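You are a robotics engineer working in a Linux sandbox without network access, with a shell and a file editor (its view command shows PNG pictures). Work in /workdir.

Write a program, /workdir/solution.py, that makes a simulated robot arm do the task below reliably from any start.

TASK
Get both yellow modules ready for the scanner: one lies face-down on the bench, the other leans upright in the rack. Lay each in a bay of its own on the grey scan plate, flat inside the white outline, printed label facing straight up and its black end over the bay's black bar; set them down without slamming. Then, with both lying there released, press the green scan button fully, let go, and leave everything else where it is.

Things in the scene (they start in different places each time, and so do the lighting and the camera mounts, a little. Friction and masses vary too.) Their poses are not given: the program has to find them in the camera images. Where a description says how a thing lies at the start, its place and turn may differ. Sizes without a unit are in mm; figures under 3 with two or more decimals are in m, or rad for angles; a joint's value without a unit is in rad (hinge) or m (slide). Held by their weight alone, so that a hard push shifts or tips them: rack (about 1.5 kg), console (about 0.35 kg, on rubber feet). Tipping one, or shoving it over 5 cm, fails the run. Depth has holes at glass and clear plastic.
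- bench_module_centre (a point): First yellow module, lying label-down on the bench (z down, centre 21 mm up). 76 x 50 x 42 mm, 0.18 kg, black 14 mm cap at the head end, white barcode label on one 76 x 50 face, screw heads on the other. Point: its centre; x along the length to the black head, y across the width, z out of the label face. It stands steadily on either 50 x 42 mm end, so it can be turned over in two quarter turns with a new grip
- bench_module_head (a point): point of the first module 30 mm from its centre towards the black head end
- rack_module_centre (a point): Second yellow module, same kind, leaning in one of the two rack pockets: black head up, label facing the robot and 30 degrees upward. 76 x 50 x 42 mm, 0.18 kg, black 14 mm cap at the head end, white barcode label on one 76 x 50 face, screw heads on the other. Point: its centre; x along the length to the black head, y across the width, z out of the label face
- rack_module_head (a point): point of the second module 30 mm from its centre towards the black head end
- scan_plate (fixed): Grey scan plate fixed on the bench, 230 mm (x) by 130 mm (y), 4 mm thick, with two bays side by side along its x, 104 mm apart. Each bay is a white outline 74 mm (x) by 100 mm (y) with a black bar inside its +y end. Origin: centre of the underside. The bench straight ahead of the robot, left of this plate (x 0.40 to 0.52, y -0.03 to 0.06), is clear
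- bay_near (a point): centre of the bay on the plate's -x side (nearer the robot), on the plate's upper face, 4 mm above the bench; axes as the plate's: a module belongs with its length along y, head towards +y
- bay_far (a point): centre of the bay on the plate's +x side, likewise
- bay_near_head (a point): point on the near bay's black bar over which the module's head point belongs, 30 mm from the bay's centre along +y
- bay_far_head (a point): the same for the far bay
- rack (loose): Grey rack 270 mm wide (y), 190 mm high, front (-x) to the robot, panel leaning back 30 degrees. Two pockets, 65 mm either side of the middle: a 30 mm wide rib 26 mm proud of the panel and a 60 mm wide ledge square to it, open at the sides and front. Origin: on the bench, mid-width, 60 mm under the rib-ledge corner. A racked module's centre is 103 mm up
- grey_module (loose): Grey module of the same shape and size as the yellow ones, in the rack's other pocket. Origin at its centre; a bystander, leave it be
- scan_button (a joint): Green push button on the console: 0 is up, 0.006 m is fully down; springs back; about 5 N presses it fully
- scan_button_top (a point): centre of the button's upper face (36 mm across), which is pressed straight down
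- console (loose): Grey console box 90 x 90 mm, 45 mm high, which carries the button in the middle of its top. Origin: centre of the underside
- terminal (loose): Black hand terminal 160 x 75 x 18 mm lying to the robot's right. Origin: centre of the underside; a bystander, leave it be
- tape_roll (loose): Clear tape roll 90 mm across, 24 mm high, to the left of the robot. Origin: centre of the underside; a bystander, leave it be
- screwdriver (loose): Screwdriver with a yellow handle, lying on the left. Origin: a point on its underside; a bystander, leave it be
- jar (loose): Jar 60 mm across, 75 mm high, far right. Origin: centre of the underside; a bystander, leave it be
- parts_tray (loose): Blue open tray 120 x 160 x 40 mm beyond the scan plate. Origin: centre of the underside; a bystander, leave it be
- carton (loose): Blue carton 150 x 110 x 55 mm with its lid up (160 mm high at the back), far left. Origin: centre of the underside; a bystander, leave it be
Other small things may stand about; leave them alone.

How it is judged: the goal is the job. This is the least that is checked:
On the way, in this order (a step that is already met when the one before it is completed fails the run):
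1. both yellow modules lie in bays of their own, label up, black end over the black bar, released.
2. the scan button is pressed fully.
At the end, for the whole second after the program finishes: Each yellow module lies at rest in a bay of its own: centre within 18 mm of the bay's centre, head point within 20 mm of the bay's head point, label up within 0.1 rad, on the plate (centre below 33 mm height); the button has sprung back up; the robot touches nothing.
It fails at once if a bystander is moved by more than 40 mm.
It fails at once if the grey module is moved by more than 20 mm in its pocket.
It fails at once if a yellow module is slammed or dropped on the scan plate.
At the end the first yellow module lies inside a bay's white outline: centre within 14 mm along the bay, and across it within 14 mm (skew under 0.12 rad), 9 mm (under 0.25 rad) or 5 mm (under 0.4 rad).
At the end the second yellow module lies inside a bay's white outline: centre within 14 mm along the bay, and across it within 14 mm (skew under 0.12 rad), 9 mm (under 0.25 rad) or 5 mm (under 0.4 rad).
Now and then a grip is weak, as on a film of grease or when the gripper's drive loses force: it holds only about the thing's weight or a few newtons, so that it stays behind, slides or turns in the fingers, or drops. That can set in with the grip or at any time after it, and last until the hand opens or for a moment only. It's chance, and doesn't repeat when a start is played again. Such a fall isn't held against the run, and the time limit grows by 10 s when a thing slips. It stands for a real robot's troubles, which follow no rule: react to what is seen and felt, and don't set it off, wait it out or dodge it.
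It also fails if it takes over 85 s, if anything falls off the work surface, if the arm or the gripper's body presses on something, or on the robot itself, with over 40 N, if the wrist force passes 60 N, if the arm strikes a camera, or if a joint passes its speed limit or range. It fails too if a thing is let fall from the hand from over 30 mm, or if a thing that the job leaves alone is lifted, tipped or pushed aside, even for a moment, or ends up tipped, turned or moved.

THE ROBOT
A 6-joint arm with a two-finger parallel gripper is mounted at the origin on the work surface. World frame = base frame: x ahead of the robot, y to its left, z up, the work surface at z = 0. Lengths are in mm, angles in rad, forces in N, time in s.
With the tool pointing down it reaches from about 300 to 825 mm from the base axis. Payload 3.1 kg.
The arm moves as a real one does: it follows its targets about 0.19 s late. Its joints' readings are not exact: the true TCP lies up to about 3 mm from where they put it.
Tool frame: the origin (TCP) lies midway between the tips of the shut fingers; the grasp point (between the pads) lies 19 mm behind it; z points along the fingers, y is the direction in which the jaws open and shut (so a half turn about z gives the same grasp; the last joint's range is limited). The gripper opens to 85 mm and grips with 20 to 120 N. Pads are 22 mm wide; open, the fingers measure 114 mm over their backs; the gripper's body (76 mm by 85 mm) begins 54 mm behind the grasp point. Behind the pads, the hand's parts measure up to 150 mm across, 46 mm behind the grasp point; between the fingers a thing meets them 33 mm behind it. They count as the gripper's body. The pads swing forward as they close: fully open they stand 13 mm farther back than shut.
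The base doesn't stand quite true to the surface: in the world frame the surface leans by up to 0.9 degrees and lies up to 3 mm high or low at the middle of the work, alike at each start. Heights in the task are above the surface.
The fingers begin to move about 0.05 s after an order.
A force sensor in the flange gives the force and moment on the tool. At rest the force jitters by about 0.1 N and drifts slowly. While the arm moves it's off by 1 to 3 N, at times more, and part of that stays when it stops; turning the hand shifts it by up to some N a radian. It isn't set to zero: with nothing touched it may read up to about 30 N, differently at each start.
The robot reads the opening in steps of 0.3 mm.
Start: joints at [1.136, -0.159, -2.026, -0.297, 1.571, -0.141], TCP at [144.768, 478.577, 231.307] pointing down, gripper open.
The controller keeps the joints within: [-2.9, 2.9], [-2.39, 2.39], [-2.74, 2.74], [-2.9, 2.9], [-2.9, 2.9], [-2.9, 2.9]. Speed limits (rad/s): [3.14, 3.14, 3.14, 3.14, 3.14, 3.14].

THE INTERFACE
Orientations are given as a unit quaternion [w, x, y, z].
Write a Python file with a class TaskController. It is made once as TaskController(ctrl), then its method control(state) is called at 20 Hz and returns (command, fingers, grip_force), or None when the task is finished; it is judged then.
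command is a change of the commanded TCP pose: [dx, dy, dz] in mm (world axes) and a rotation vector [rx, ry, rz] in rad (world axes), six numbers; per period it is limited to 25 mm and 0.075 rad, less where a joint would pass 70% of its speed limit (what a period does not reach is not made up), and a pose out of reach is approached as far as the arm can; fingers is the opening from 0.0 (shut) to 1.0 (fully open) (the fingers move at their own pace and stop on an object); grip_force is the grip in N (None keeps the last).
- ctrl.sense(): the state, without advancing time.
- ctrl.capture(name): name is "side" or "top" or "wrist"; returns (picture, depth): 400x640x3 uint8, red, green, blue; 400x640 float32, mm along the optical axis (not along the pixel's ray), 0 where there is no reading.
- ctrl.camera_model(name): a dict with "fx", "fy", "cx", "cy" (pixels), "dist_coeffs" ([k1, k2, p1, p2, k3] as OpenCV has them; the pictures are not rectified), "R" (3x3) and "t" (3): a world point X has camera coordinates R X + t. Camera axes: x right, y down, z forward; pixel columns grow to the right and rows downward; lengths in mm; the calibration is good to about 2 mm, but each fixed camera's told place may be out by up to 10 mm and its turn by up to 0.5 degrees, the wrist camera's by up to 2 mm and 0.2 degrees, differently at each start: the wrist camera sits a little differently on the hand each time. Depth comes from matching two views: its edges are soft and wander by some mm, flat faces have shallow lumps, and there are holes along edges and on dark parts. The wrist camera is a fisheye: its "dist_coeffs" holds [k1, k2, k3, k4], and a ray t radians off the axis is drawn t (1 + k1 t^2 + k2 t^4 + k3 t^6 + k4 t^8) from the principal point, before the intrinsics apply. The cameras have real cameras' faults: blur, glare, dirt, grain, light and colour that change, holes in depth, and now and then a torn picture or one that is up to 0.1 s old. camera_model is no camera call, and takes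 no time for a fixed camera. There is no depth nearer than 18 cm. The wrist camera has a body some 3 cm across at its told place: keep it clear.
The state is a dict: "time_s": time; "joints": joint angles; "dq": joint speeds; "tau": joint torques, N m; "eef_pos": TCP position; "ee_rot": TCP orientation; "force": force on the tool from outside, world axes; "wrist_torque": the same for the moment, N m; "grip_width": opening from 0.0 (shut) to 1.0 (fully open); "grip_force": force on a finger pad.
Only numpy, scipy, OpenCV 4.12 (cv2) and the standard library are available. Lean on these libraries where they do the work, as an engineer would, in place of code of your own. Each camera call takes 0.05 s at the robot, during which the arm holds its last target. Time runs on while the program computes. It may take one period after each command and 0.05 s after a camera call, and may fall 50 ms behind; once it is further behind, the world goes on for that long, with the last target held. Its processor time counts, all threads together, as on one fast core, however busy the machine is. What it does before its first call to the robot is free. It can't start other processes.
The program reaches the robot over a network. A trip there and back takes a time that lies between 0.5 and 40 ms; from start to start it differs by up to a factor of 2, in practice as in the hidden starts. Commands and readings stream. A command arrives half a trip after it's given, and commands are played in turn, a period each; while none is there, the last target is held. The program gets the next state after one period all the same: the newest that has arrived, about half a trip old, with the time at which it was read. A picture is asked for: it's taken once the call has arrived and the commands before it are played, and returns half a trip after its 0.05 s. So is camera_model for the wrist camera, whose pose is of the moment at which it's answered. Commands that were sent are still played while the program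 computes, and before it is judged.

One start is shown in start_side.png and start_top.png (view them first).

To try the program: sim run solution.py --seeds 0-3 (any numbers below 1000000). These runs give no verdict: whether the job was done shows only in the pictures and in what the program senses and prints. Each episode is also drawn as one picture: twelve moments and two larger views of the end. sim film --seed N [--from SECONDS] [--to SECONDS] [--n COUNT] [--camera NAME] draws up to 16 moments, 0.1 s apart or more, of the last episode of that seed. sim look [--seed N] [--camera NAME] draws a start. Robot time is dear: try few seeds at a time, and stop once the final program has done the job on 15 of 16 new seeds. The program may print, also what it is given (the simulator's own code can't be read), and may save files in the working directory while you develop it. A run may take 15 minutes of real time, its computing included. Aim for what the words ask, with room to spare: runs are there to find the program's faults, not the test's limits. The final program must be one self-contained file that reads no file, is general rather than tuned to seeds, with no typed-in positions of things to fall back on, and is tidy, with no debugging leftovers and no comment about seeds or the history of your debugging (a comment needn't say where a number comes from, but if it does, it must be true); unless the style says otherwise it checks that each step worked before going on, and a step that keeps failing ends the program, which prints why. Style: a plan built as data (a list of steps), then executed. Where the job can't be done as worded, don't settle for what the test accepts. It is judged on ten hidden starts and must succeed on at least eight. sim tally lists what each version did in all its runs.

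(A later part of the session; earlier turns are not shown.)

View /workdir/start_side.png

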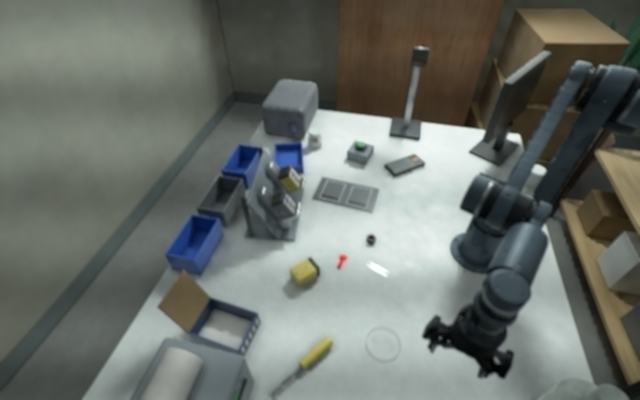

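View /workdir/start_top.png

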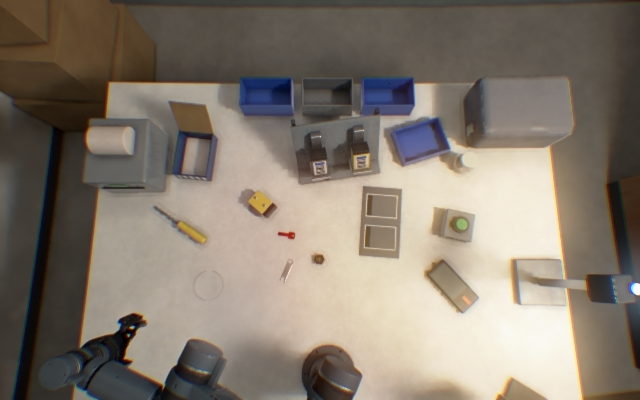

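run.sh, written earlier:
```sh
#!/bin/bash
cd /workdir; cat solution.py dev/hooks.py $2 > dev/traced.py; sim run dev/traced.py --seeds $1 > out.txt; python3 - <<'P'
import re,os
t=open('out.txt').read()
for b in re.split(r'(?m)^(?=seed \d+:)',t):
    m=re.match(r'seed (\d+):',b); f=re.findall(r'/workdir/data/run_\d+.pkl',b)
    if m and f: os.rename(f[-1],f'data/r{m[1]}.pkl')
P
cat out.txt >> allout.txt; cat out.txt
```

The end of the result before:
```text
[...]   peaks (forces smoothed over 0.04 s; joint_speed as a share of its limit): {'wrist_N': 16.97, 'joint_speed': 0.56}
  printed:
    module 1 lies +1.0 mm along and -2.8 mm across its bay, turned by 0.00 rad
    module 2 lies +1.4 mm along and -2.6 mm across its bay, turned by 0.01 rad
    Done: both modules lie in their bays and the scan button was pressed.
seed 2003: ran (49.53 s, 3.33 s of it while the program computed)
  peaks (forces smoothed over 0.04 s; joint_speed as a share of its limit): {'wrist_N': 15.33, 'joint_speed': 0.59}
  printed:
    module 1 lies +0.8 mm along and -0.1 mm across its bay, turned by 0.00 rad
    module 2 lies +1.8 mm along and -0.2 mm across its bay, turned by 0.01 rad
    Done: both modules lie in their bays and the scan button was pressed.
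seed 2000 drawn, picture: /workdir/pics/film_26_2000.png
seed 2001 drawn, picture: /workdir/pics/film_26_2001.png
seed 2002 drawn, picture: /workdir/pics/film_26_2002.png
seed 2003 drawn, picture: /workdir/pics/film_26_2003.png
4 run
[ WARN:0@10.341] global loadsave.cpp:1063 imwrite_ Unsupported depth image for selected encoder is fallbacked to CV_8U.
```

```bash
cd /workdir; cat > dev/films.py <<'EOF'
import sys,glob,cv2,numpy as np
rows=[]
for s in sys.argv[1:]:
    f=max(glob.glob(f'pics/film_*_{s}.png'),key=lambda n:int(n.split('_')[1])); im=cv2.imread(f)
    a=cv2.resize(im[:225,:300],(600,450)); b=cv2.resize(im[450:675,900:],(600,450)); r=np.hstack([a[60:400,130:530],b[60:400,130:530],cv2.resize(im[675:,:600],(453,340)),im[735:1075,640:1160]])
    cv2.putText(r,s,(5,25),0,.9,(0,0,255),2); rows.append(r)
cv2.imwrite('m.png',np.vstack(rows))
EOF
sim run solution.py --seeds 2004-2007; python3 dev/films.py 2000 2001 2002 2003; cp m.png m2.png; python3 dev/films.py 2004 2005 2006 2007
```

View /workdir/m2.png

View /workdir/m.png

```text
seed 2004: ran (49.7 s, 3.21 s of it while the program computed)
  peaks (forces smoothed over 0.04 s; joint_speed as a share of its limit): {'wrist_N': 15.64, 'joint_speed': 0.45}
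  printed:
    module 1 lies -0.6 mm along and -3.6 mm across its bay, turned by 0.01 rad
    module 2 lies +5.1 mm along and -4.8 mm across its bay, turned by 0.01 rad
    Done: both modules lie in their bays and the scan button was pressed.
seed 2005: ran (49.85 s, 3.62 s of it while the program computed)
  peaks (forces smoothed over 0.04 s; joint_speed as a share of its limit): {'wrist_N': 17.16, 'joint_speed': 0.53}
  printed:
    module 1 lies -2.7 mm along and -2.8 mm across its bay, turned by 0.01 rad
    module 2 lies -0.4 mm along and -2.8 mm across its bay, turned by 0.00 rad
    Done: both modules lie in their bays and the scan button was pressed.
seed 2006: ran (49.98 s, 3.47 s of it while the program computed)
  peaks (forces smoothed over 0.04 s; joint_speed as a share of its limit): {'wrist_N': 16.72, 'joint_speed': 0.59}
  printed:
    module 1 lies +2.1 mm along and -0.9 mm across its bay, turned by 0.00 rad
    module 2 lies +2.0 mm along and +1.4 mm across its bay, turned by 0.01 rad
    Done: both modules lie in their bays and the scan button was pressed.
seed 2007: ran (31.68 s, 2.48 s of it while the program computed)
  peaks (forces smoothed over 0.04 s; joint_speed as a share of its limit): {'wrist_N': 6.83, 'joint_speed': 0.46}
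  printed:
    lay the modules in the bays: there is no clear way to take a module to a bay; trying again
    lay the modules in the bays: there is no clear way to take a module to a bay; trying again
    lay the modules in the bays: there is no clear way to take a module to a bay; trying again
    lay the modules in the bays: there is no clear way to take a module to a bay; trying again
    lay the modules in the bays: there is no clear way to take a module to a bay; trying again
    lay the modules in the bays: there is no clear way to take a module to a bay; trying again
    lay the modules in the bays: there is no clear way to take a module to a bay; trying again
    Giving up. lay the modules in the bays: there is no clear way to take a module to a bay
seed 2004 drawn, picture: /workdir/pics/film_30_2004.png
seed 2005 drawn, picture: /workdir/pics/film_30_2005.png
seed 2006 drawn, picture: /workdir/pics/film_30_2006.png
seed 2007 drawn, picture: /workdir/pics/film_30_2007.png
4 run
```

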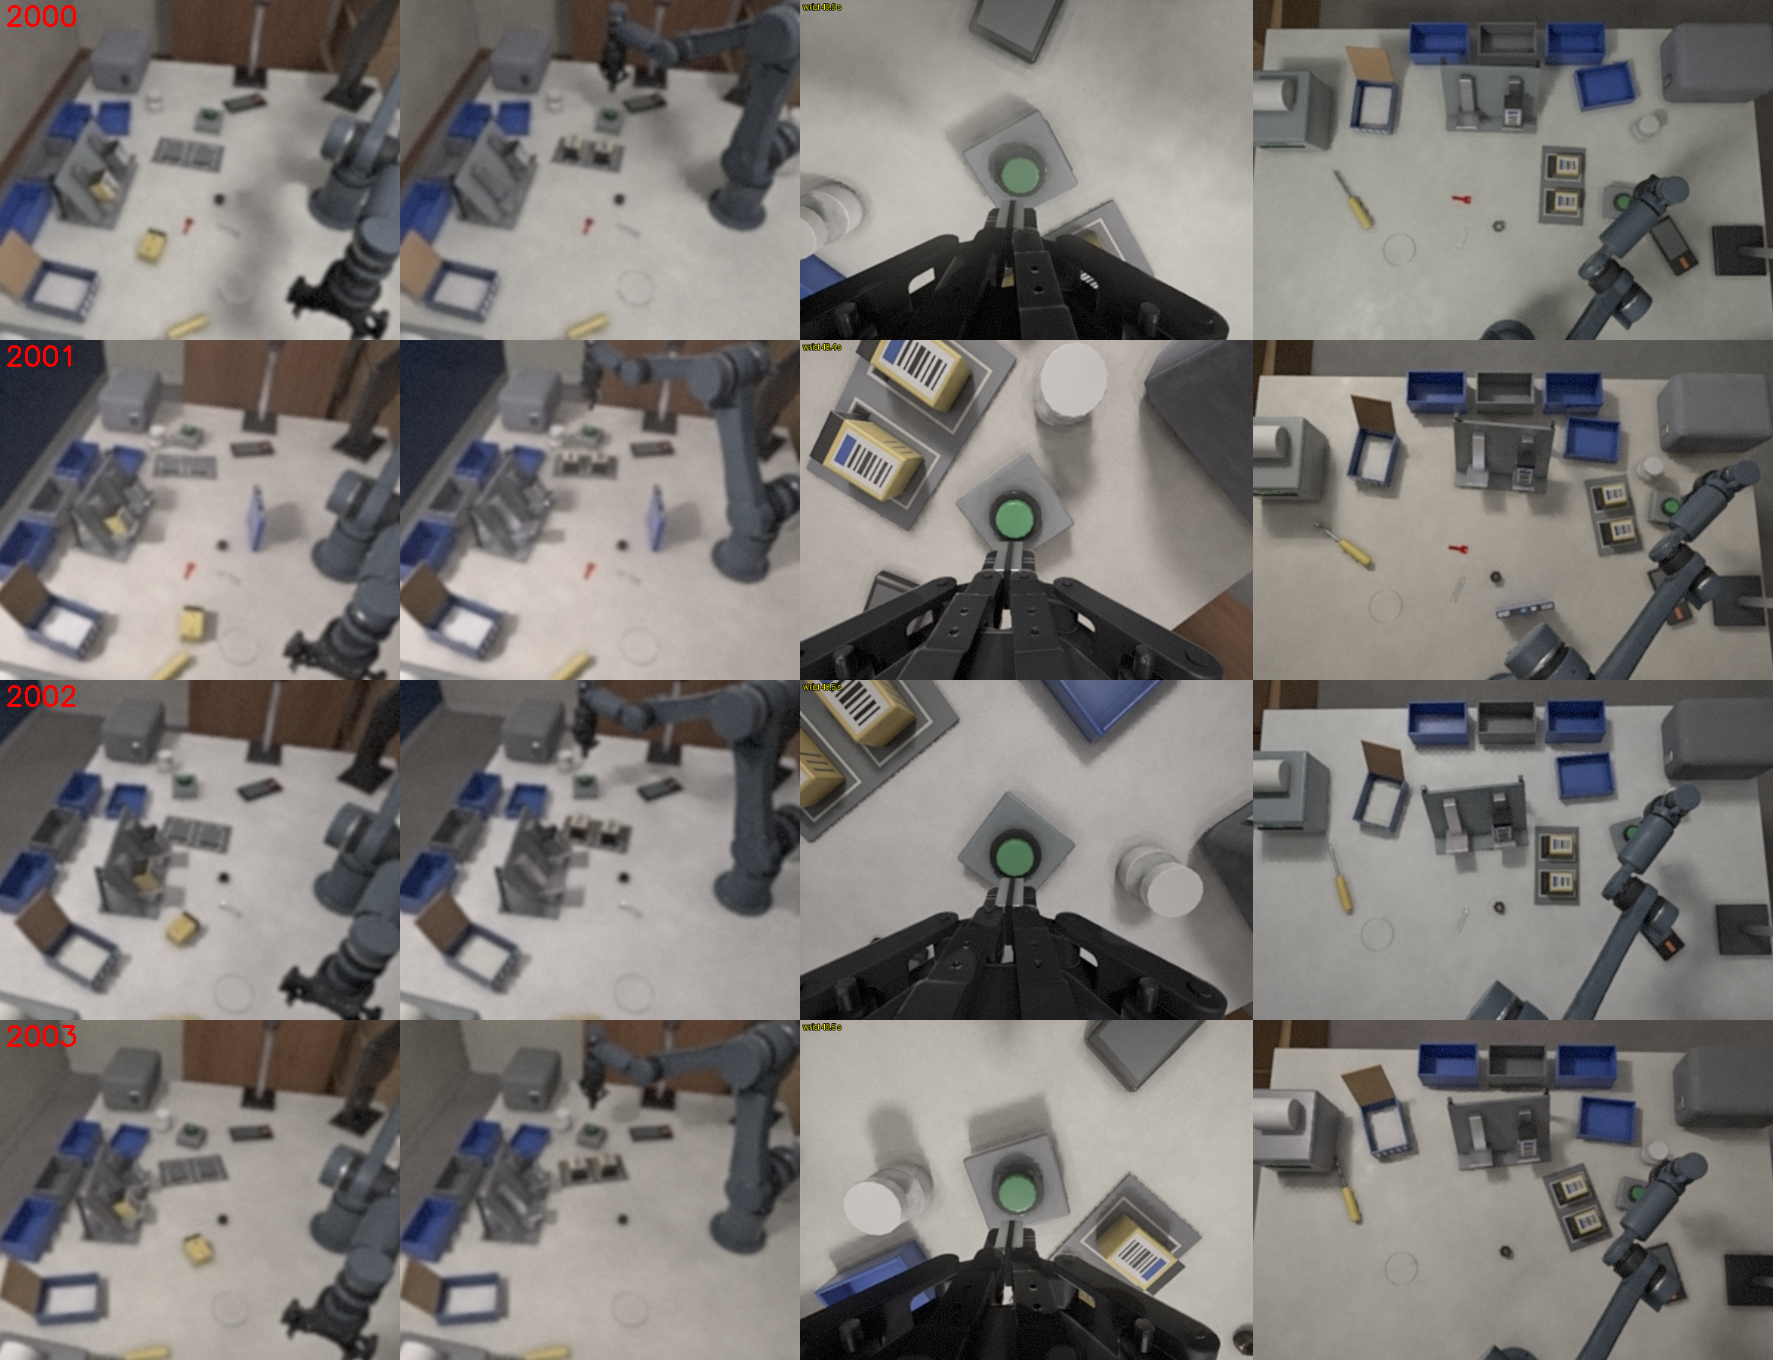

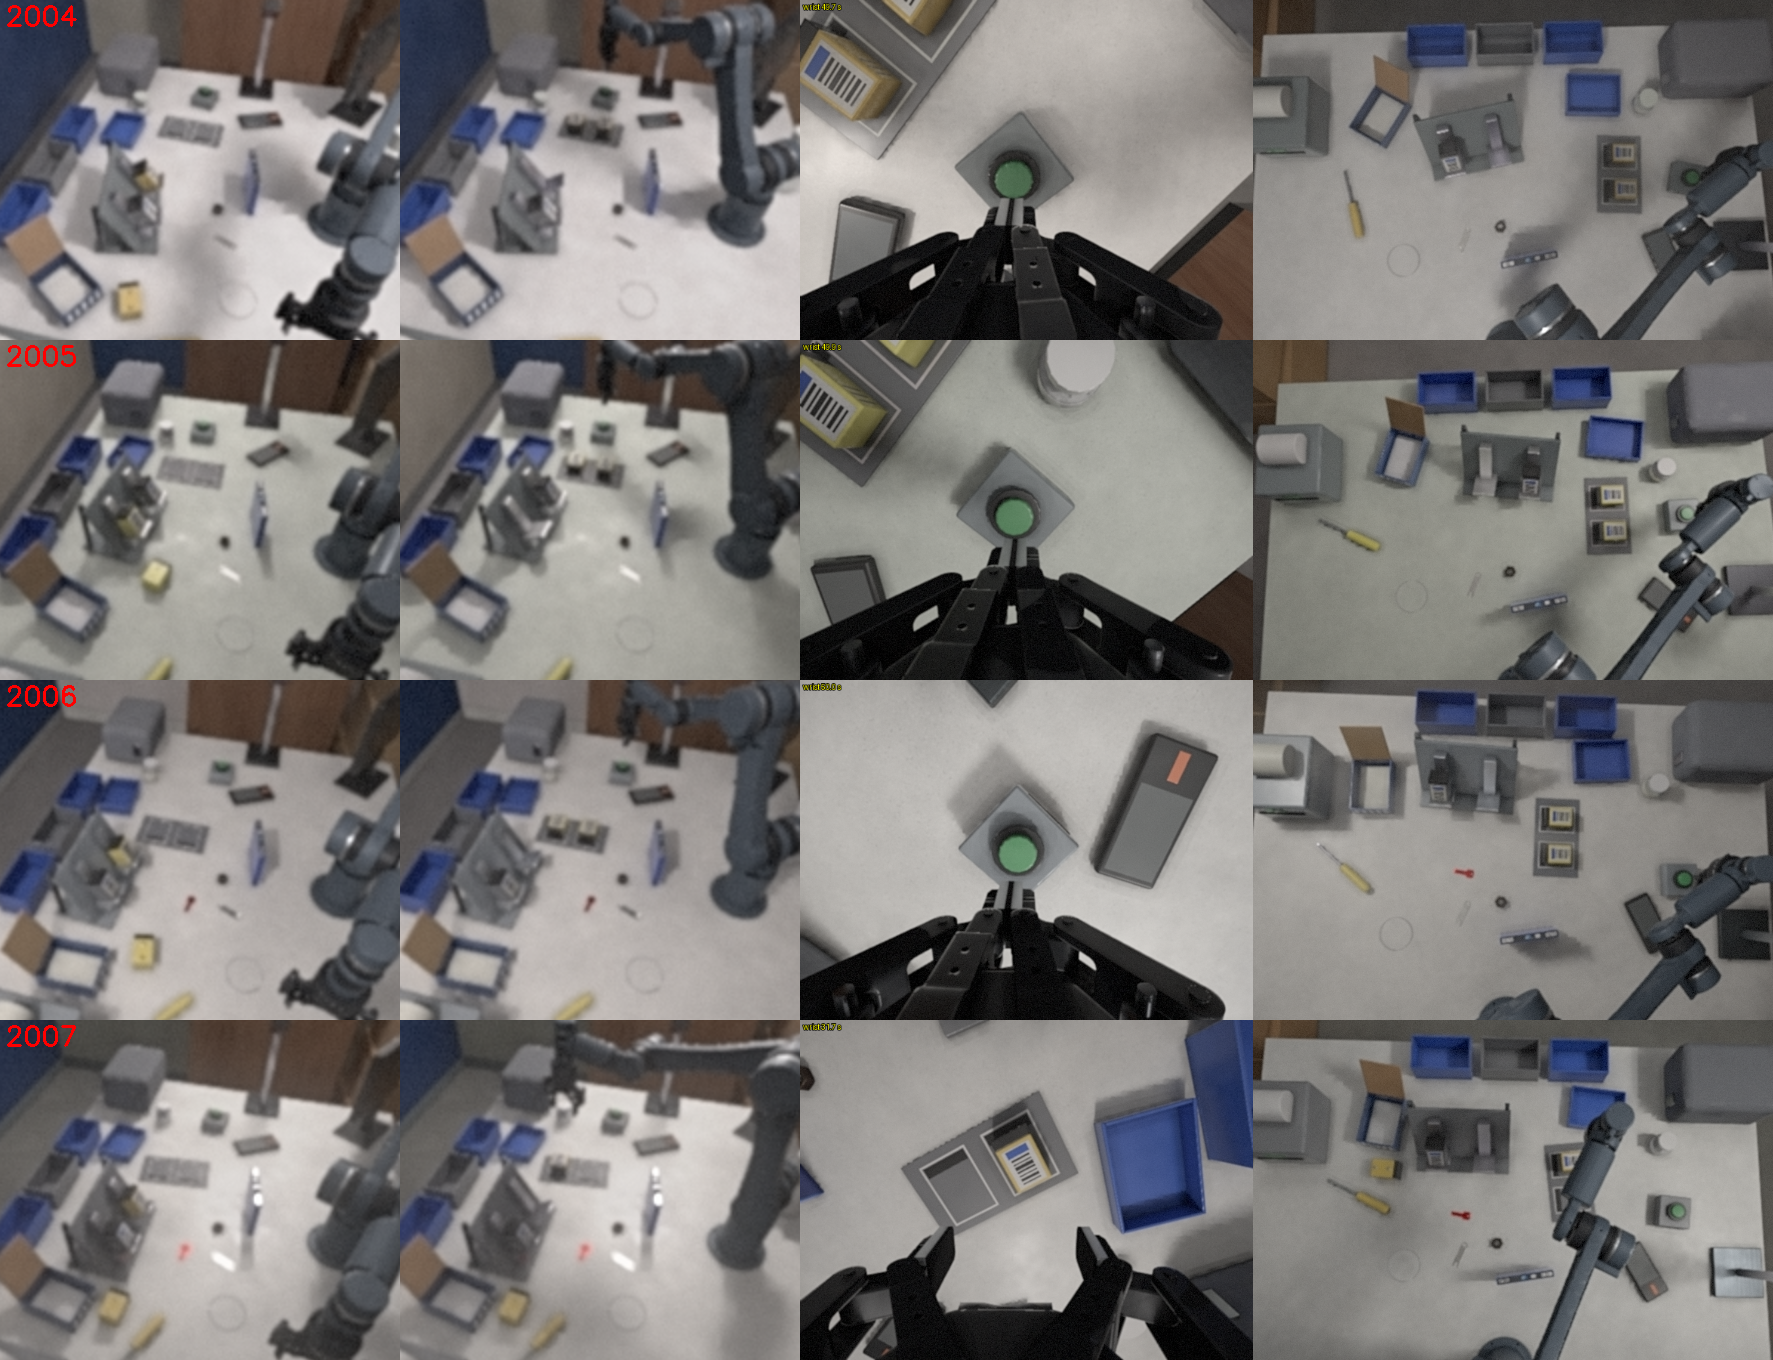

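```bash
cd /workdir; cat > dev/short.py <<'EOF'

def _lm(self):
    self.active=int(np.argmin([m[2,3] for m in self.modules])); RB[2]='search'
    yield from self.travel(self.viewpoint(self.module[:3,3])); self.robot.look(); raise JobFailed('survey only')
Job.lay_modules=_lm
EOF
dev/run.sh 2007 dev/short.py; n0=$(ls pics/look_* | wc -l); for s in $(seq 300 359); do sim look --seed $s --camera top >/dev/null; done; python3 -c "
import cv2,numpy as np
im=[]
for i in range(60):
    a=cv2.imread(f'pics/look_{$n0+1+i}.png')[110:300,150:370]; a=np.clip(a*(190/np.median(a)),0,255).astype('u1'); cv2.putText(a,str(300+i),(2,185),0,.5,(0,0,255)); im.append(a)
cv2.imwrite('m2.png',np.vstack([np.hstack(im[i:i+9]+[im[0]*0]*(9-len(im[i:i+9]))) for i in range(0,60,9)]))"
cat > dev/t11.py <<'EOF'
from t7 import *
def parts(o,t,others):
    q,us,arm=solve_arm(t); C=np.vstack([arm,to_world(t,HAND[:,:3])]); R=np.r_[ARM_RADII,HAND[:,3]]
    g=o.sphere_clearance(C[:,None],R[:,None],others); n=len(arm); k=g[n:].argmin()
    return f"{'  ' if us else 'XX'} arm {g[:n].min():4.0f}#{g[:n].argmin():2d} hand {g[n:].min():4.0f}{tuple(int(a) for a in HAND[k,:3])!s:16}"
s=sys.argv[1]; j=mk2(s); i=int(np.argmin([m[2,3] for m in j.modules])); m=j.modules[i]; print(m)
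for g,c in zip(GRIPS,GRIP_COSTS):
    t=m@g; u=-g[:3,2]; a=round(np.degrees(np.arctan2(u[0],u[2])))
    if abs(g[1,1])<.9 or -t[2,2]<np.cos(MAX_TILT) or a%20: continue
    print(f'  {a:4d} {lean(t):24}',parts(j.obstacles,t,[j.modules[1-i]]))
from lib import plot
L,P,E=load(s); ims=[]
for v in (P[1]['v'],P[3]['v']):
    X=to_local(m,v.points[v.solid]); C=v.picture[v.solid]; k=abs(X[:,0])<45
    ims.append(np.vstack([plot(X,C,(1,0),((-110,110),(-90,90)),4),plot(X[k]*[1,1,-1],C[k],(1,2),((-110,110),(-30,50)),4)]))
cv2.imwrite('m.png',np.hstack(ims))
EOF
export OPENBLAS_NUM_THREADS=1; python3 dev/t11.py 2007
```

View /workdir/m.png

View /workdir/m2.png

```text
seed 2007: ran (8.82 s, 0.66 s of it while the program computed)
  peaks (forces smoothed over 0.04 s; joint_speed as a share of its limit): {'wrist_N': 2.53, 'joint_speed': 0.37}
  printed:
    [  4.3] survey plate [ 525.06 -184.02    0.95] btn [ 441.5  -475.74   63.86] [547.2 352.   20.3] [-0.07 -1.    0.  ] [-0. -0. -1.] [584.4  68.5  99.3] [0.52 0.04 0.85] [-0.86 -0.01  0.52]
    Giving up. survey only
    weak at [] until []
    /workdir/data/run_1799224783543085594.pkl
seed 2007 drawn, picture: /workdir/pics/film_31_2007.png
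1 run
[[ -0.074  -0.997  -0.    547.21 ]
 [ -0.997   0.074  -0.    352.032]
 [  0.     -0.     -1.     20.253]
 [  0.      0.      0.      1.   ]]
   120 tilt 60 az -94 cam up       arm  -36#13 hand  -32(0, 15, -125)   
   140 tilt 40 az -94 cam up       arm   -2#13 hand    3(0, 47, -55)    
   140 tilt 40 az -94 cam dn       arm   -2#13 hand  -26(68, 8, -140)   
   160 tilt 20 az -94 cam up       arm   26# 4 hand   -0(0, 47, -55)    
   160 tilt 20 az -94 cam dn       arm   26# 4 hand   -0(0, -47, -55)   
   180 tilt 0 az -94 cam up        arm   26# 4 hand    4(0, 47, -55)    
   180 tilt 0 az -94 cam dn        arm   26# 4 hand    4(0, -47, -55)   
  -160 tilt 20 az 86 cam dn        arm   26# 4 hand    1(0, 47, -55)    
  -160 tilt 20 az 86 cam up        arm   26# 4 hand    1(0, -47, -55)   
  -140 tilt 40 az 86 cam dn        arm    7#15 hand    2(0, 47, -55)    
  -140 tilt 40 az 86 cam up        arm    7#15 hand    2(0, -47, -55)   
  -120 tilt 60 az 86 cam dn        arm  -48#15 hand  -11(68, 8, -140)   
  -120 tilt 60 az 86 cam up        arm  -48#15 hand   -6(0, -57, -62)
```

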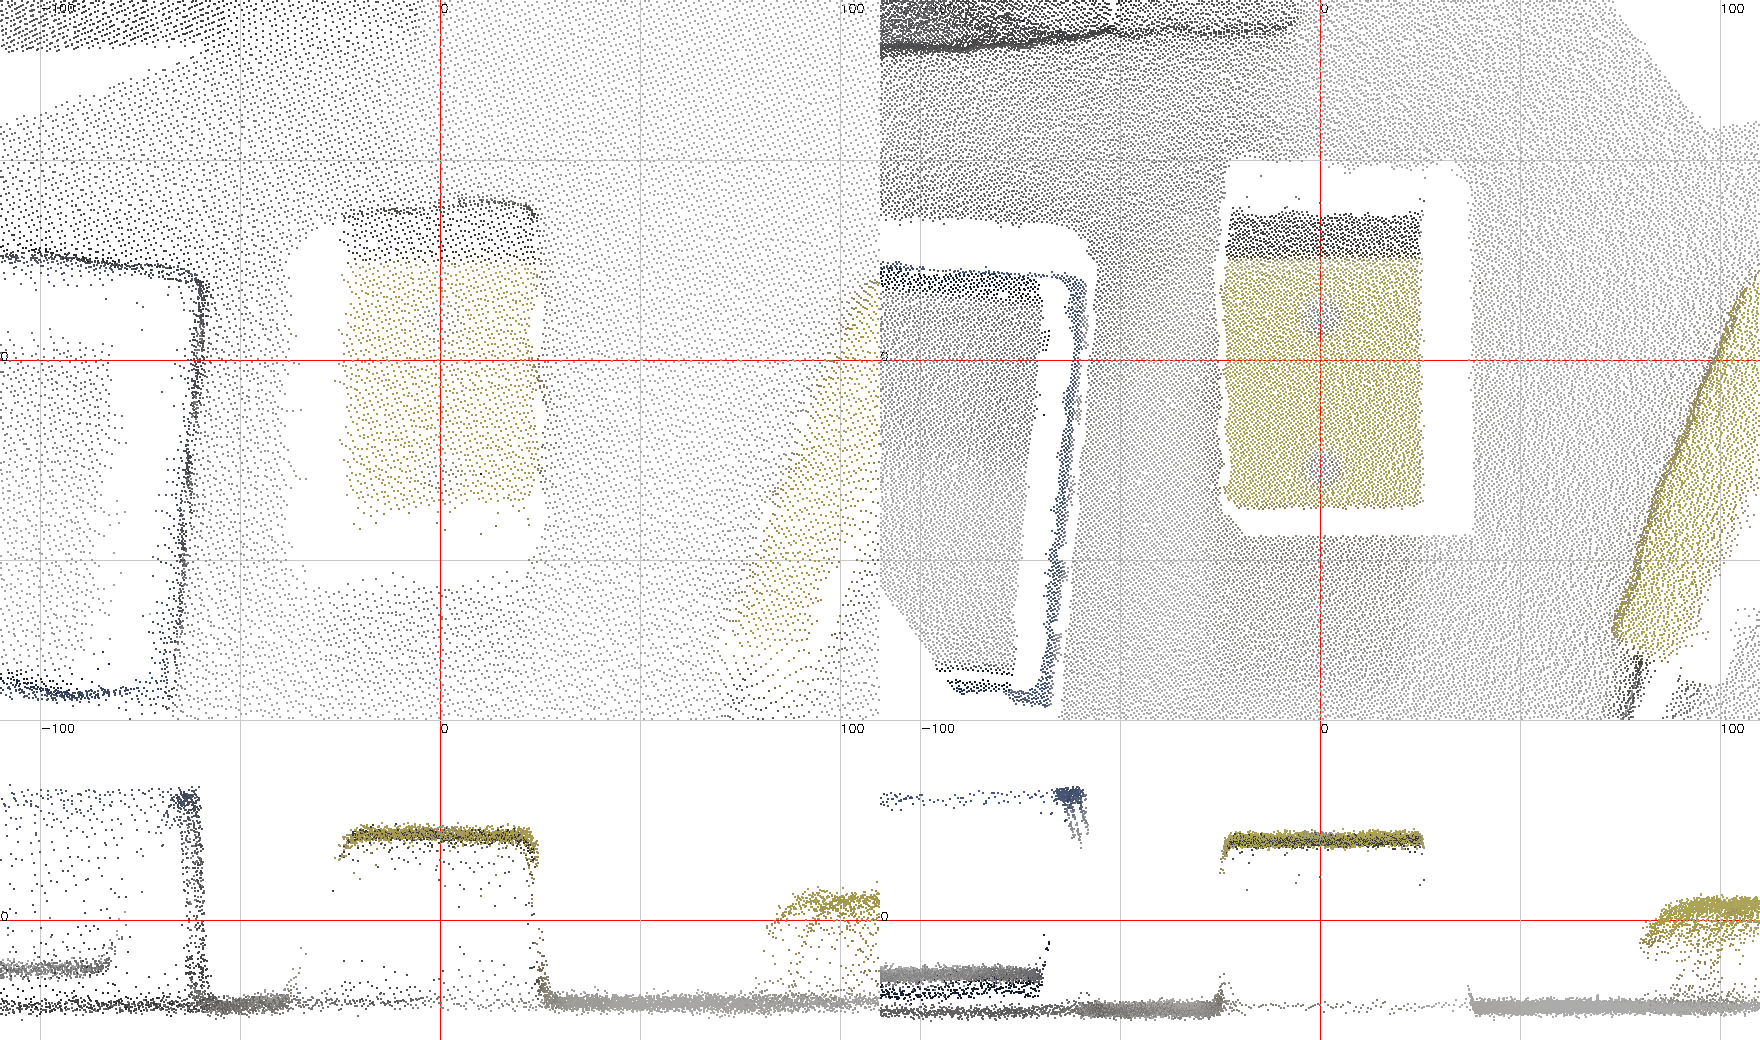

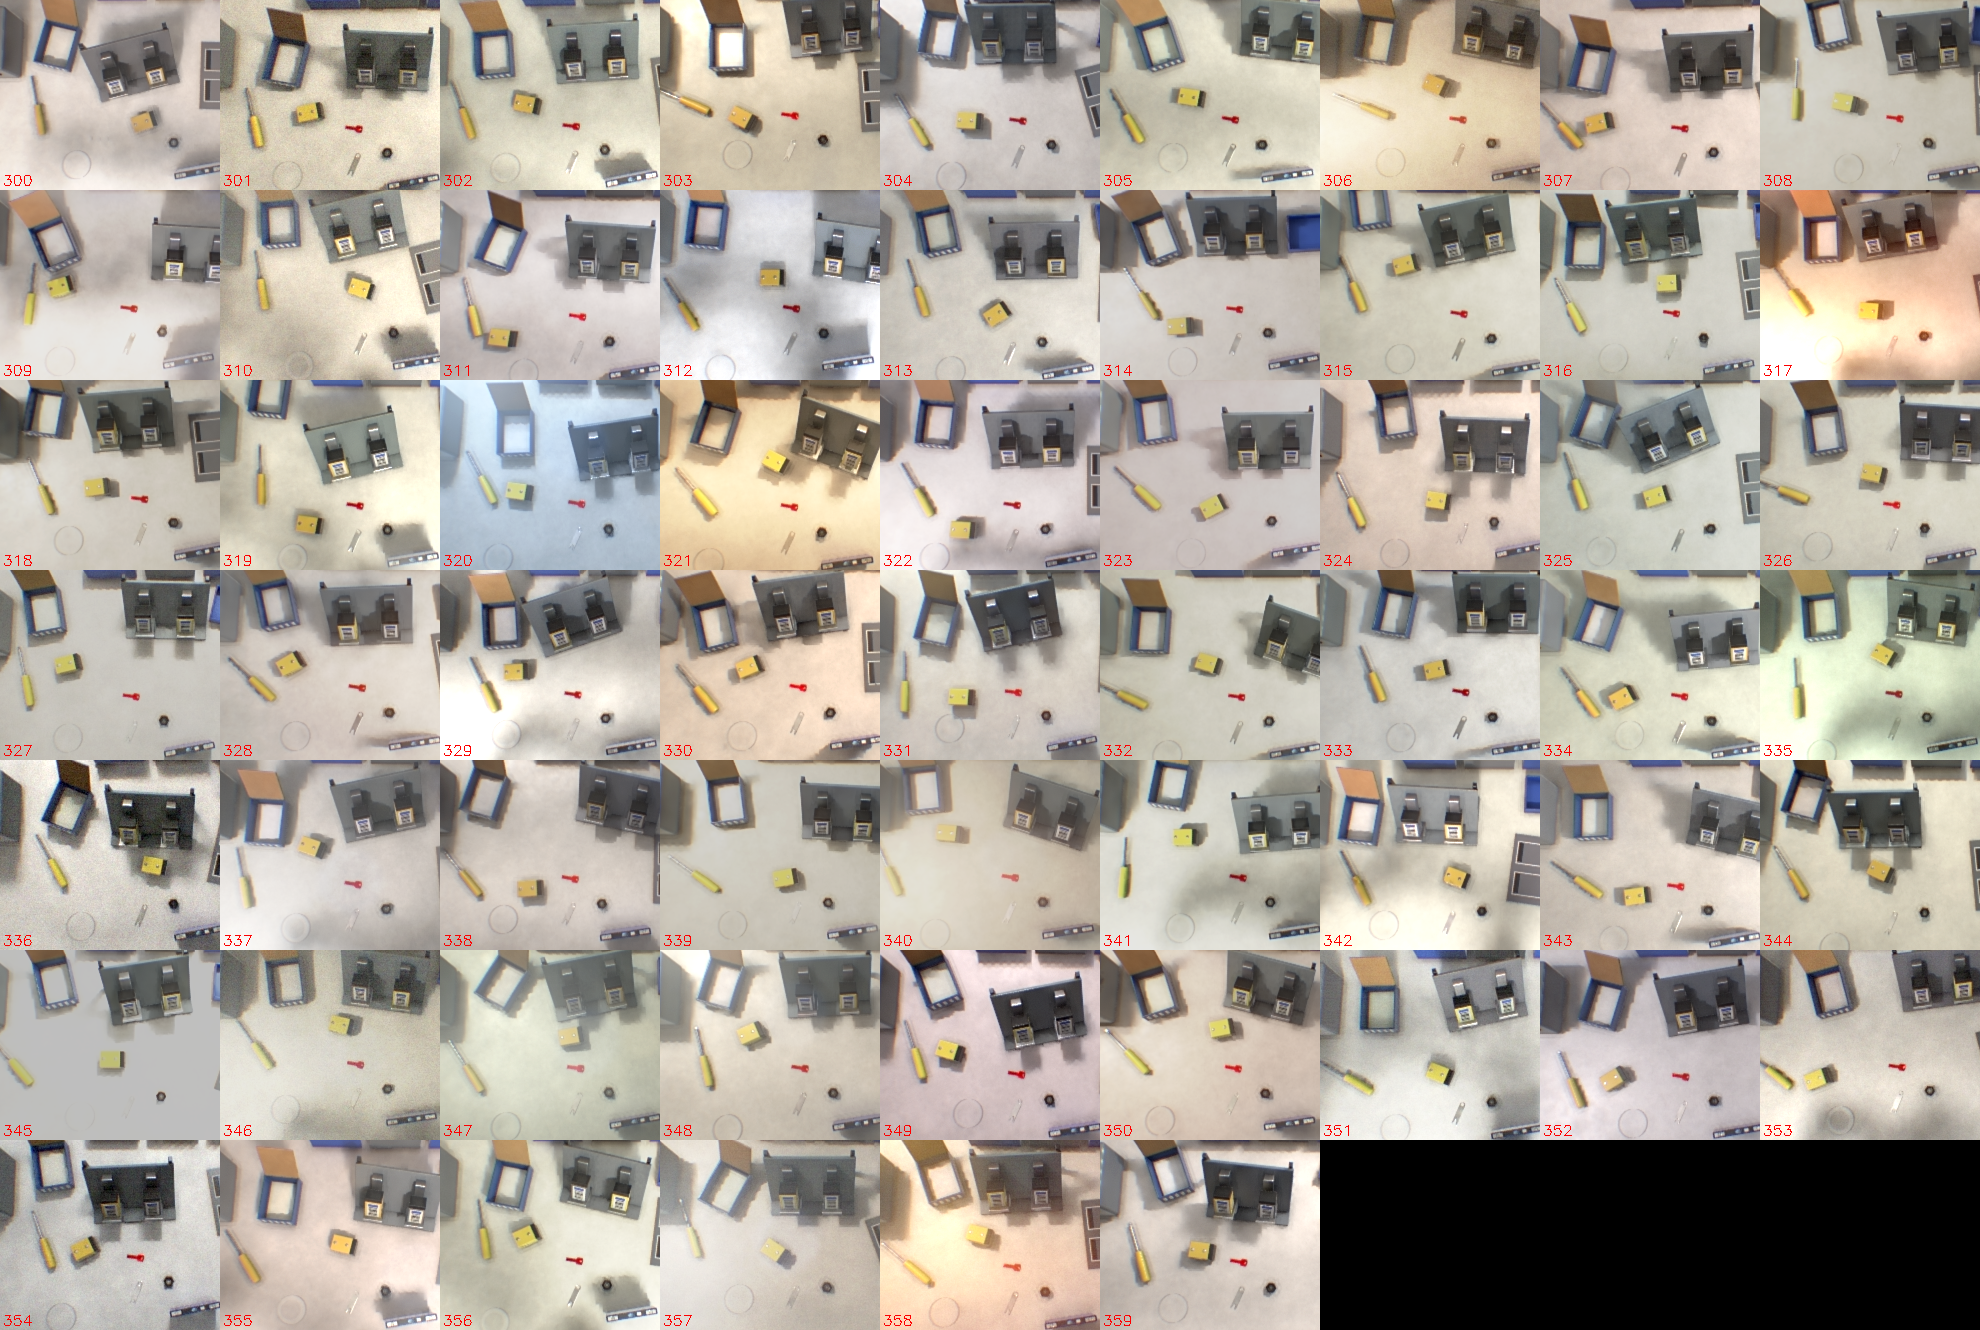

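```bash
cd /workdir && cp solution.py dev/solution_v1.py && sed -n 1,420p solution.py
```

```bash
cd /workdir && sed -n 420,850p solution.py
```

```bash
cd /workdir && sed -n 850,1300p solution.py
```

```bash
cd /workdir && ls dev data; cat dev/run.sh dev/short.py dev/t7.py dev/t11.py dev/t3.py; cat dev/hooks.py 2>/dev/null; sim tally
```

```text
"""Lay two yellow modules label-up in the scan plate's bays, then press the scan button.

The job is a list of steps (Job.plan). Each step checks its own result, and one that keeps
failing ends the program with the reason printed. A module reaches its bay by transfers: it is
picked with a slanted grip and set down turned, if need be first on its end on the clear part of
the bench. Every transfer is checked for the whole arm against a map made from the depth pictures.

Lengths are in mm, angles in rad, and poses are 4 x 4 matrices in the world frame.
"""
import itertools
from collections import deque
from dataclasses import dataclass
from functools import cached_property, partial
from typing import Callable

import cv2
import numpy as np
from scipy import ndimage, optimize, spatial
from scipy.spatial.transform import Rotation

cv2.setNumThreads(1)

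PERIOD = 0.05
UP = np.array([0.0, 0.0, 1.0])

# Arm and hand
SHOULDER_HEIGHT, UPPER_ARM, FOREARM = 234.23, 338.05, 356.35
WRIST_OFFSET, WRIST_LINK, TOOL_LENGTH = 70.29, 207.65, 232.51
START_TCP, START_YAW = (144.768, 478.577, 231.307), 1.277
FULL_OPENING, OPENING = 85.0, 72.0
GRIP_FORCE = 70.0
GRIP_DEPTH = 44.0  # how far behind the TCP a held module may reach
MAX_TILT = np.radians(61)

# Things
HALF = np.array([38.0, 25.0, 21.0])  # half size of a module
CORNERS = HALF * list(itertools.product((-1, 1), repeat=3))
CAP_START = 24.0  # the black cap covers module x from here on
PLATE_HALF, PLATE_THICKNESS, BAY_OFFSETS = (115, 65), 4.0, (-52, 52)
BUTTON_RADIUS, BUTTON_TRAVEL = 18.0, 6.0
CLEAR_MIDDLE, CLEAR_HALF = (460.0, 15.0), (60.0, 45.0)  # the part of the bench that the task says is clear

# Motion
STANDOFF, HOVER = 100.0, 35.0
FAST, APPROACH, LOWER, CREEP = 420.0, 140.0, 50.0, 14.0  # mm/s
TURN_SPEED, JOINT_SPEED = 1.35, 1.8  # rad/s
LEAST_CLEARANCE, GOOD_CLEARANCE = 3.0, 18.0
TOUCH_FORCE, PRESS_FORCE, BUMP_FORCE = 3.5, 10.0, 18.0


class StepFailed(Exception):
    """A step did not have the result it should have."""


class Replan(Exception):
    """The scene is not as planned for, but it is known and the hand is free."""


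class JobFailed(Exception):
    """There is no way to go on, so trying again is of no use."""


# ---------------------------------------------------------------- geometry

def pose(rotation=np.eye(3), position=(0, 0, 0)):
    """Pose(s) from rotation matrices and positions."""
    rotation, position = np.asarray(rotation), np.asarray(position)
    out = np.zeros(np.broadcast_shapes(rotation.shape[:-2], position.shape[:-1]) + (4, 4))
    out[..., :3, :3], out[..., :3, 3], out[..., 3, 3] = rotation, position, 1
    return out


def turn(rotvec):
    return Rotation.from_rotvec(rotvec).as_matrix()


def raised(poses, height):
    return pose(position=height * UP) @ poses


def backed_off(tools, distance):
    return tools @ pose(position=-distance * UP)


def to_world(poses, points):
    return points @ np.swapaxes(poses[..., :3, :3], -1, -2) + poses[..., None, :3, 3]


def to_local(frame, points):
    return (points - frame[:3, 3]) @ frame[:3, :3]


def difference(a, b):
    """Distance and angle between two poses."""
    cosine = (np.sum(a[:3, :3] * b[:3, :3]) - 1) / 2
    return np.linalg.norm(a[:3, 3] - b[:3, 3]), np.arccos(np.clip(cosine, -1, 1))


def module_distance(module, points):
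    """Signed distance of points from a module's surface."""
    excess = np.abs(to_local(module, points)) - HALF
    return np.linalg.norm(np.maximum(excess, 0), axis=-1) + np.minimum(excess.max(-1), 0)


def half_height(module):
    """How far a module's centre lies above its lowest corner."""
    return np.abs(module[..., 2, :3]) @ HALF


def levelled(module):
    """The nearest pose that lies flat on a face, and the angle to it."""
    axis = np.argmax(np.abs(module[2, :3]))
    normal = module[:3, axis] * np.sign(module[2, axis])
    correction, _ = Rotation.align_vectors([UP], [normal])
    return pose(correction.as_matrix() @ module[:3, :3], module[:3, 3]), correction.magnitude()


BOX_TURNS = Rotation.create_group("O").as_matrix().round()
POINT_DOWN = np.diag([1.0, -1.0, -1.0])


# ---------------------------------------------------------------- arm model

def solve_arm(tools):
    """Joint angles for tool poses, whether they are usable, and points along the arm."""
    x, y, z, tcp = (tools[..., :3, i] for i in range(4))
    hand_root = tcp - TOOL_LENGTH * z
    radius = np.maximum(np.hypot(hand_root[..., 0], hand_root[..., 1]), WRIST_OFFSET)
    q1 = np.arctan2(hand_root[..., 1], hand_root[..., 0]) - np.arcsin(WRIST_OFFSET / radius)
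    outward = np.stack([np.cos(q1), np.sin(q1), 0 * q1], -1)
    sideways = np.cross(UP, outward)

    def direction(angle):
        return np.sin(angle)[..., None] * outward + np.cos(angle)[..., None] * UP

    pitch = np.arctan2(-z[..., 2], np.sum(z * outward, -1))
    link = direction(pitch)
    q5 = np.arccos(np.clip(-np.sum(z * sideways, -1), -1, 1))
    q6 = np.arctan2(-np.sum(link * y, -1), np.sum(link * x, -1))
    wrist = hand_root - WRIST_LINK * link
    reach, rise = np.sum(wrist * outward, -1), wrist[..., 2] - SHOULDER_HEIGHT
    cosine = (reach**2 + rise**2 - UPPER_ARM**2 - FOREARM**2) / (2 * UPPER_ARM * FOREARM)
    bend = np.arccos(np.clip(cosine, -1, 1))
    q2 = np.arctan2(reach, rise) - np.arctan2(FOREARM * np.sin(bend), UPPER_ARM + FOREARM * np.cos(bend))
    joints = np.stack([q1, q2, -bend, pitch - q2 - bend, q5, q6], -1)
    usable = ((bend > 0.4) & (bend < 2.62) & (np.abs(q5 - np.pi / 2) < 1.15) & (np.abs(q6) < 2.8)
              & ((reach > 135) | (rise > 150)))

    elbow = SHOULDER_HEIGHT * UP + UPPER_ARM * direction(q2)
    drum = wrist - WRIST_OFFSET * sideways
    points = ([drum + share * (elbow - drum) + 12 * sideways for share in (0.15, 0.27, 0.4, 0.55)]
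              + [drum + along * sideways for along in (-40, -10, 20, 50, 75)]
              + [wrist + along * link for along in (50, 90, 130, 170)]
              + [tcp - behind * z for behind in (160, 195, 232, 268)])
    return joints, usable, np.stack(points, -2)


ARM_RADII = np.repeat([35.0, 48.0, 40.0, 42.0], [4, 5, 4, 4]) + 6  # with a margin


def hand_spheres():
    """Spheres (x, y, z, radius) that cover the hand at OPENING, and its camera."""
    quarter = [(4.5, 43, -15, 8), (4.5, 43, -27, 8), (4.5, 43, -39, 8),  # pad
               (0, 47, -55, 15), (0, 57, -62, 12), (0, 57, -80, 12), (0, 55, -100, 15),  # links
               (9, 32, -68, 11), (28, 0, -83, 10), (26, 25, -83, 10),  # palm
               (18, 22, -95, 21), (0, 15, -125, 40)]
    spheres = {(a * x, b * y, z, r) for x, y, z, r in quarter for a in (-1, 1) for b in (-1, 1)}
    return np.array(sorted(spheres) + [(68, 8, -140, 30)], float)


HAND = hand_spheres()
LOAD = np.array([(*p, 12.0) for p in itertools.product((-29, 0, 29), (-16, 16), (-12, 12))])


def tool_pose(coords):
    """Tool poses from rows of (x, y, z, tilt about x, tilt about y, yaw)."""
    coords = np.asarray(coords, float)
    tilt = turn(coords[..., 3:] * [1, 1, 0])
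    return pose(tilt @ turn(coords[..., 5:] * UP) @ POINT_DOWN, coords[..., :3])


def tool_coords(tool):
    """Inverse of tool_pose, with the yaw unwound to suit the last joint's range."""
    tilt, _ = Rotation.align_vectors([tool[:3, 2]], [-UP])
    x = tilt.inv().apply(tool[:3, 0])
    joints = solve_arm(tool)[0]
    near = joints[0] - joints[5]
    yaw = near + (np.arctan2(x[1], x[0]) - near + np.pi) % (2 * np.pi) - np.pi
    return np.r_[tool[:3, 3], tilt.as_rotvec()[:2], yaw]


def trajectory(corners, speed):
    """Tool poses, one a period, that pass smoothly along rows of tool coordinates within the speed limits."""
    path = np.vstack([np.linspace(a, b, 12, endpoint=False) for a, b in itertools.pairwise(corners)]
                     + [corners[-1]])
    tools = tool_pose(path)
    rotations = Rotation.from_matrix(tools[:, :3, :3])
    durations = np.max([np.linalg.norm(np.diff(path[:, :3], axis=0), axis=1) / speed,
                        (rotations[1:] * rotations[:-1].inv()).magnitude() / TURN_SPEED,
                        np.abs(np.diff(solve_arm(tools)[0], axis=0)).max(1) / JOINT_SPEED], 0)
    times = np.r_[0, np.cumsum(durations + 1e-6)]
    ramp = 1 + int(speed / 90)
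    ticks = np.arange(1 - ramp, np.ceil(times[-1] / PERIOD) + ramp + 1) * PERIOD
    samples = np.stack([np.interp(ticks, times, column) for column in path.T], -1)
    return tool_pose(ndimage.uniform_filter1d(samples, 2 * ramp + 1, axis=0, mode="nearest"))


# ---------------------------------------------------------------- cameras

class Lens:
    """Pixel rays and projection of one camera."""

    def __init__(self, model, fisheye):
        self.fisheye = fisheye
        self.matrix = np.array([[model["fx"], 0, model["cx"]], [0, model["fy"], model["cy"]], [0, 0, 1.0]])
        self.distortion = np.array(model["dist_coeffs"], float)
        pixels = np.dstack(np.meshgrid(np.arange(640.0), np.arange(400.0))).reshape(-1, 1, 2)
        undistort = cv2.fisheye.undistortPoints if fisheye else cv2.undistortPoints
        flat = undistort(pixels, self.matrix, self.distortion).reshape(400, 640, 2)
        self.rays = np.dstack([flat, np.ones((400, 640))]).astype(np.float32)

    def project(self, points):
        """Pixels of points in the camera's frame."""
        rays = (points / np.maximum(points[..., 2:], 1.0)).reshape(-1, 1, 3)
        if self.fisheye:
            pixels = cv2.fisheye.distortPoints(rays[..., :2].copy(), self.matrix, self.distortion)
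        else:
            pixels, _ = cv2.projectPoints(rays, np.zeros(3), np.zeros(3), self.matrix, self.distortion)
        return pixels.reshape(*points.shape[:-1], 2)


class View:
    """One picture with its depth and the camera's pose."""

    FINGER_ROW = 255  # the hand can hide the wrist picture from this row down

    def __init__(self, picture, depth, model, lens):
        self.picture, self.depth, self.lens = picture, depth, lens
        self.camera = np.linalg.inv(pose(model["R"], model["t"]))
        self.origin = self.camera[:3, 3]

    @cached_property
    def rays(self):
        return cv2.transform(self.lens.rays, self.camera[:3, :3])

    @cached_property
    def points(self):
        return self.rays * self.depth[..., None] + self.origin.astype(np.float32)

    @cached_property
    def solid(self):
        """Pixels with a depth that is not smeared across an edge."""
        kernel = np.ones((3, 3), np.uint8)
        nearest = cv2.erode(np.where(self.depth > 0, self.depth, np.float32(1e4)), kernel)
        return (self.depth > 0) & (cv2.dilate(self.depth, kernel) - nearest < 0.025 * self.depth)

    @cached_property
    def colours(self):
        """Red, green and blue, balanced on the picture's bright and nearly grey parts."""
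        picture = cv2.medianBlur(self.picture, 3).astype(np.float32)
        sample = picture[::8, ::8].reshape(-1, 3)
        grey = sample[sample.min(1) > 0.62 * sample.max(1)]
        if len(grey) > 50:
            picture /= np.median(grey[grey[:, 1] >= np.median(grey[:, 1])], axis=0) + 1
        else:
            picture /= 128
        return cv2.split(picture)

    @cached_property
    def yellowness(self):
        """Over 1 where a pixel may be yellow, even under glare; over 2.2 where it surely is."""
        red, green, blue = self.colours
        return (np.minimum(red, green) - blue) / (0.09 * np.maximum(red, green) + 0.04) * (green > 0.66 * red)

    @cached_property
    def yellow(self):
        return self.yellowness > 1

    @cached_property
    def green(self):
        red, green, blue = self.colours
        return green - np.maximum(red, blue) > 0.04 * green + 0.02

    def project(self, points):
        return self.lens.project(to_local(self.camera, points)).astype(np.float32)


def filled_hull(mask):
    out = np.zeros(mask.shape, np.uint8)
    if mask.any():
        cv2.fillConvexPoly(out, cv2.convexHull(cv2.findNonZero(mask.astype(np.uint8))), 1)
    return out > 0


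class Bench:
    """The work surface as a plane, fitted to depth."""

    def __init__(self, views):
        points = np.vstack([view.points[::6, ::6][view.solid[::6, ::6]] for view in views])
        points = points[(np.abs(points - [480, 0, 0]) < [280, 520, 25]).all(1)]
        if len(points) < 500:
            raise StepFailed("the bench does not show in the depth pictures")
        rows = np.c_[points[:, :2], np.ones(len(points))]
        self.plane = np.array([0, 0, np.median(points[:, 2])])
        for band in (10, 6, 4, 3):
            near = np.abs(rows @ self.plane - points[:, 2]) < band
            self.plane = np.linalg.lstsq(rows[near], points[near, 2], rcond=None)[0]

    def level(self, points):
        """The bench's z under the points."""
        return points[..., 0] * self.plane[0] + points[..., 1] * self.plane[1] + self.plane[2]

    def height(self, points):
        return points[..., 2] - self.level(points)

    def point(self, xy, height):
        return np.concatenate([xy, self.level(xy)[..., None] + height], -1)


# ---------------------------------------------------------------- finding the plate and the button

def plate_template(yaw, cell, size):
    """The plate's brightness on a square grid with rows along x and columns along y."""
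    drawing = np.ones((320, 320), np.float32)

    def paint(x, y, half_x, half_y, shade):
        drawing[160 + x - half_x:160 + x + half_x, 160 + y - half_y:160 + y + half_y] = shade

    paint(0, 0, *PLATE_HALF, 0.6)
    for offset in BAY_OFFSETS:
        paint(offset, 0, 39, 52, 1.1)
        paint(offset, 0, 35, 48, 0.6)
        paint(offset, 40, 35, 8, 0.35)
    drawing = cv2.GaussianBlur(drawing, None, 0.6 * cell)
    warp = cv2.getRotationMatrix2D((159.5, 159.5), np.degrees(yaw), 1 / cell)
    warp[:, 2] += (size - 320) / 2
    return cv2.warpAffine(drawing, warp, (size, size), borderValue=1.0)


def fine_detail(image, known, cell):
    """Log brightness without its slow changes, so that light and shadow do not count."""
    weight = known.astype(np.float32)
    log = np.log(image) * weight
    sigma = 7 / cell
    return (log - cv2.GaussianBlur(log, None, sigma) / (cv2.GaussianBlur(weight, None, sigma) + 1e-4)) * weight


def plan_view(view, bench, middle, cell, size):
    """Fine detail of a square of the plate's plane; rows run along x and columns along y."""
    steps = (np.arange(size) - (size - 1) / 2) * cell
    grid = np.dstack(np.meshgrid(middle[0] + steps, middle[1] + steps, indexing="ij"))
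    pixels = view.project(bench.point(grid, PLATE_THICKNESS))
    grey = cv2.GaussianBlur(cv2.cvtColor(view.picture, cv2.COLOR_RGB2GRAY), None, 0.7).astype(np.float32) + 4
    hidden = (view.depth > 0) & (bench.height(view.points) > 22)
    if view.lens.fisheye:
        hidden[View.FINGER_ROW:] |= view.depth[View.FINGER_ROW:] == 0
    hidden = cv2.dilate(hidden.astype(np.uint8), np.ones((5, 5), np.uint8))
    known = cv2.remap(hidden, pixels, None, cv2.INTER_NEAREST, borderValue=1) == 0
    return fine_detail(cv2.remap(grey, pixels, None, cv2.INTER_LINEAR, borderValue=1.0), known, cell)


def match_plate(view, bench, middle, span, yaws, cell):
    """Best match of the plate within span of middle: its score, centre and yaw."""
    size = int(280 / cell)
    slack = int(span / cell)
    detail = np.clip(plan_view(view, bench, middle, cell, size + 2 * slack), -0.3, 0.3)
    detail[::2, ::2] += 0.01  # so that a blank region matches nothing
    matches = []
    for yaw in yaws:
        template = plate_template(yaw, cell, size)
        template = fine_detail(template, np.ones_like(template), cell)
        scores = cv2.matchTemplate(detail, template, cv2.TM_CCORR_NORMED)
        _, score, _, (column, row) = cv2.minMaxLoc(scores)
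        matches.append((score, middle + (np.array([row, column]) - slack) * cell, yaw))
    return max(matches, key=lambda match: match[0])


def find_plate(view, bench, near=None):
    """Pose of the plate's upper face, or None."""
    if near is None:
        _, centre, yaw = match_plate(view, bench, view.origin[:2] + [80, 0], 260, np.arange(-0.8, 0.81, 0.08), 4.0)
        span = 10
    else:
        centre, yaw, span = near[:2, 3], np.arctan2(near[1, 0], near[0, 0]), 35
    _, centre, yaw = match_plate(view, bench, centre, span, yaw + np.linspace(-0.05, 0.05, 5), 2.0)
    score, centre, yaw = match_plate(view, bench, centre, 3, yaw + np.linspace(-0.016, 0.016, 5), 1.0)
    return pose(turn(yaw * UP), bench.point(centre, PLATE_THICKNESS)) if score > 0.35 else None


def find_button(view, bench, near=None):
    """Centre of the button's upper face, or None. Green, or near, says where; depth gives the outline."""
    heights = bench.height(view.points)
    if near is None:
        green = view.solid & view.green & (heights > 52) & (heights < 80)
        _, labels, stats, _ = cv2.connectedComponentsWithStats(green.astype(np.uint8))
        largest = 1 + np.argsort(-stats[1:, cv2.CC_STAT_AREA])[:4]
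        places = [view.points[labels == label].mean(0) for label in largest if stats[label, cv2.CC_STAT_AREA] >= 15]
    else:
        places = [near]
    high = view.points[view.solid & (heights > 50)]
    for place in places:
        around = high[np.linalg.norm(high[:, :2] - place[:2], axis=1) < 42]
        if len(around) < 100:
            continue
        face = around[around[:, 2] > np.percentile(around[:, 2], 90) - 4.5]
        moments = cv2.moments(cv2.convexHull(np.ascontiguousarray(face[:, :2])))
        if abs(np.sqrt(moments["m00"] / np.pi) - BUTTON_RADIUS) < 5:
            return np.array([moments["m10"] / moments["m00"], moments["m01"] / moments["m00"], np.median(face[:, 2])])
    return None


# ---------------------------------------------------------------- finding the modules

GOOD_FIT = 0.05  # highest Sighting.cost that counts as a module


def cast_rays(module, origin, rays):
    """For each ray: whether it meets the module, at what depth, and if on the body or on its yellow."""
    start, direction = to_local(module, origin), (rays @ module[:3, :3]).T + 1e-9
    middle, spread = -start[:, None] / direction, HALF[:, None] / np.abs(direction)
```

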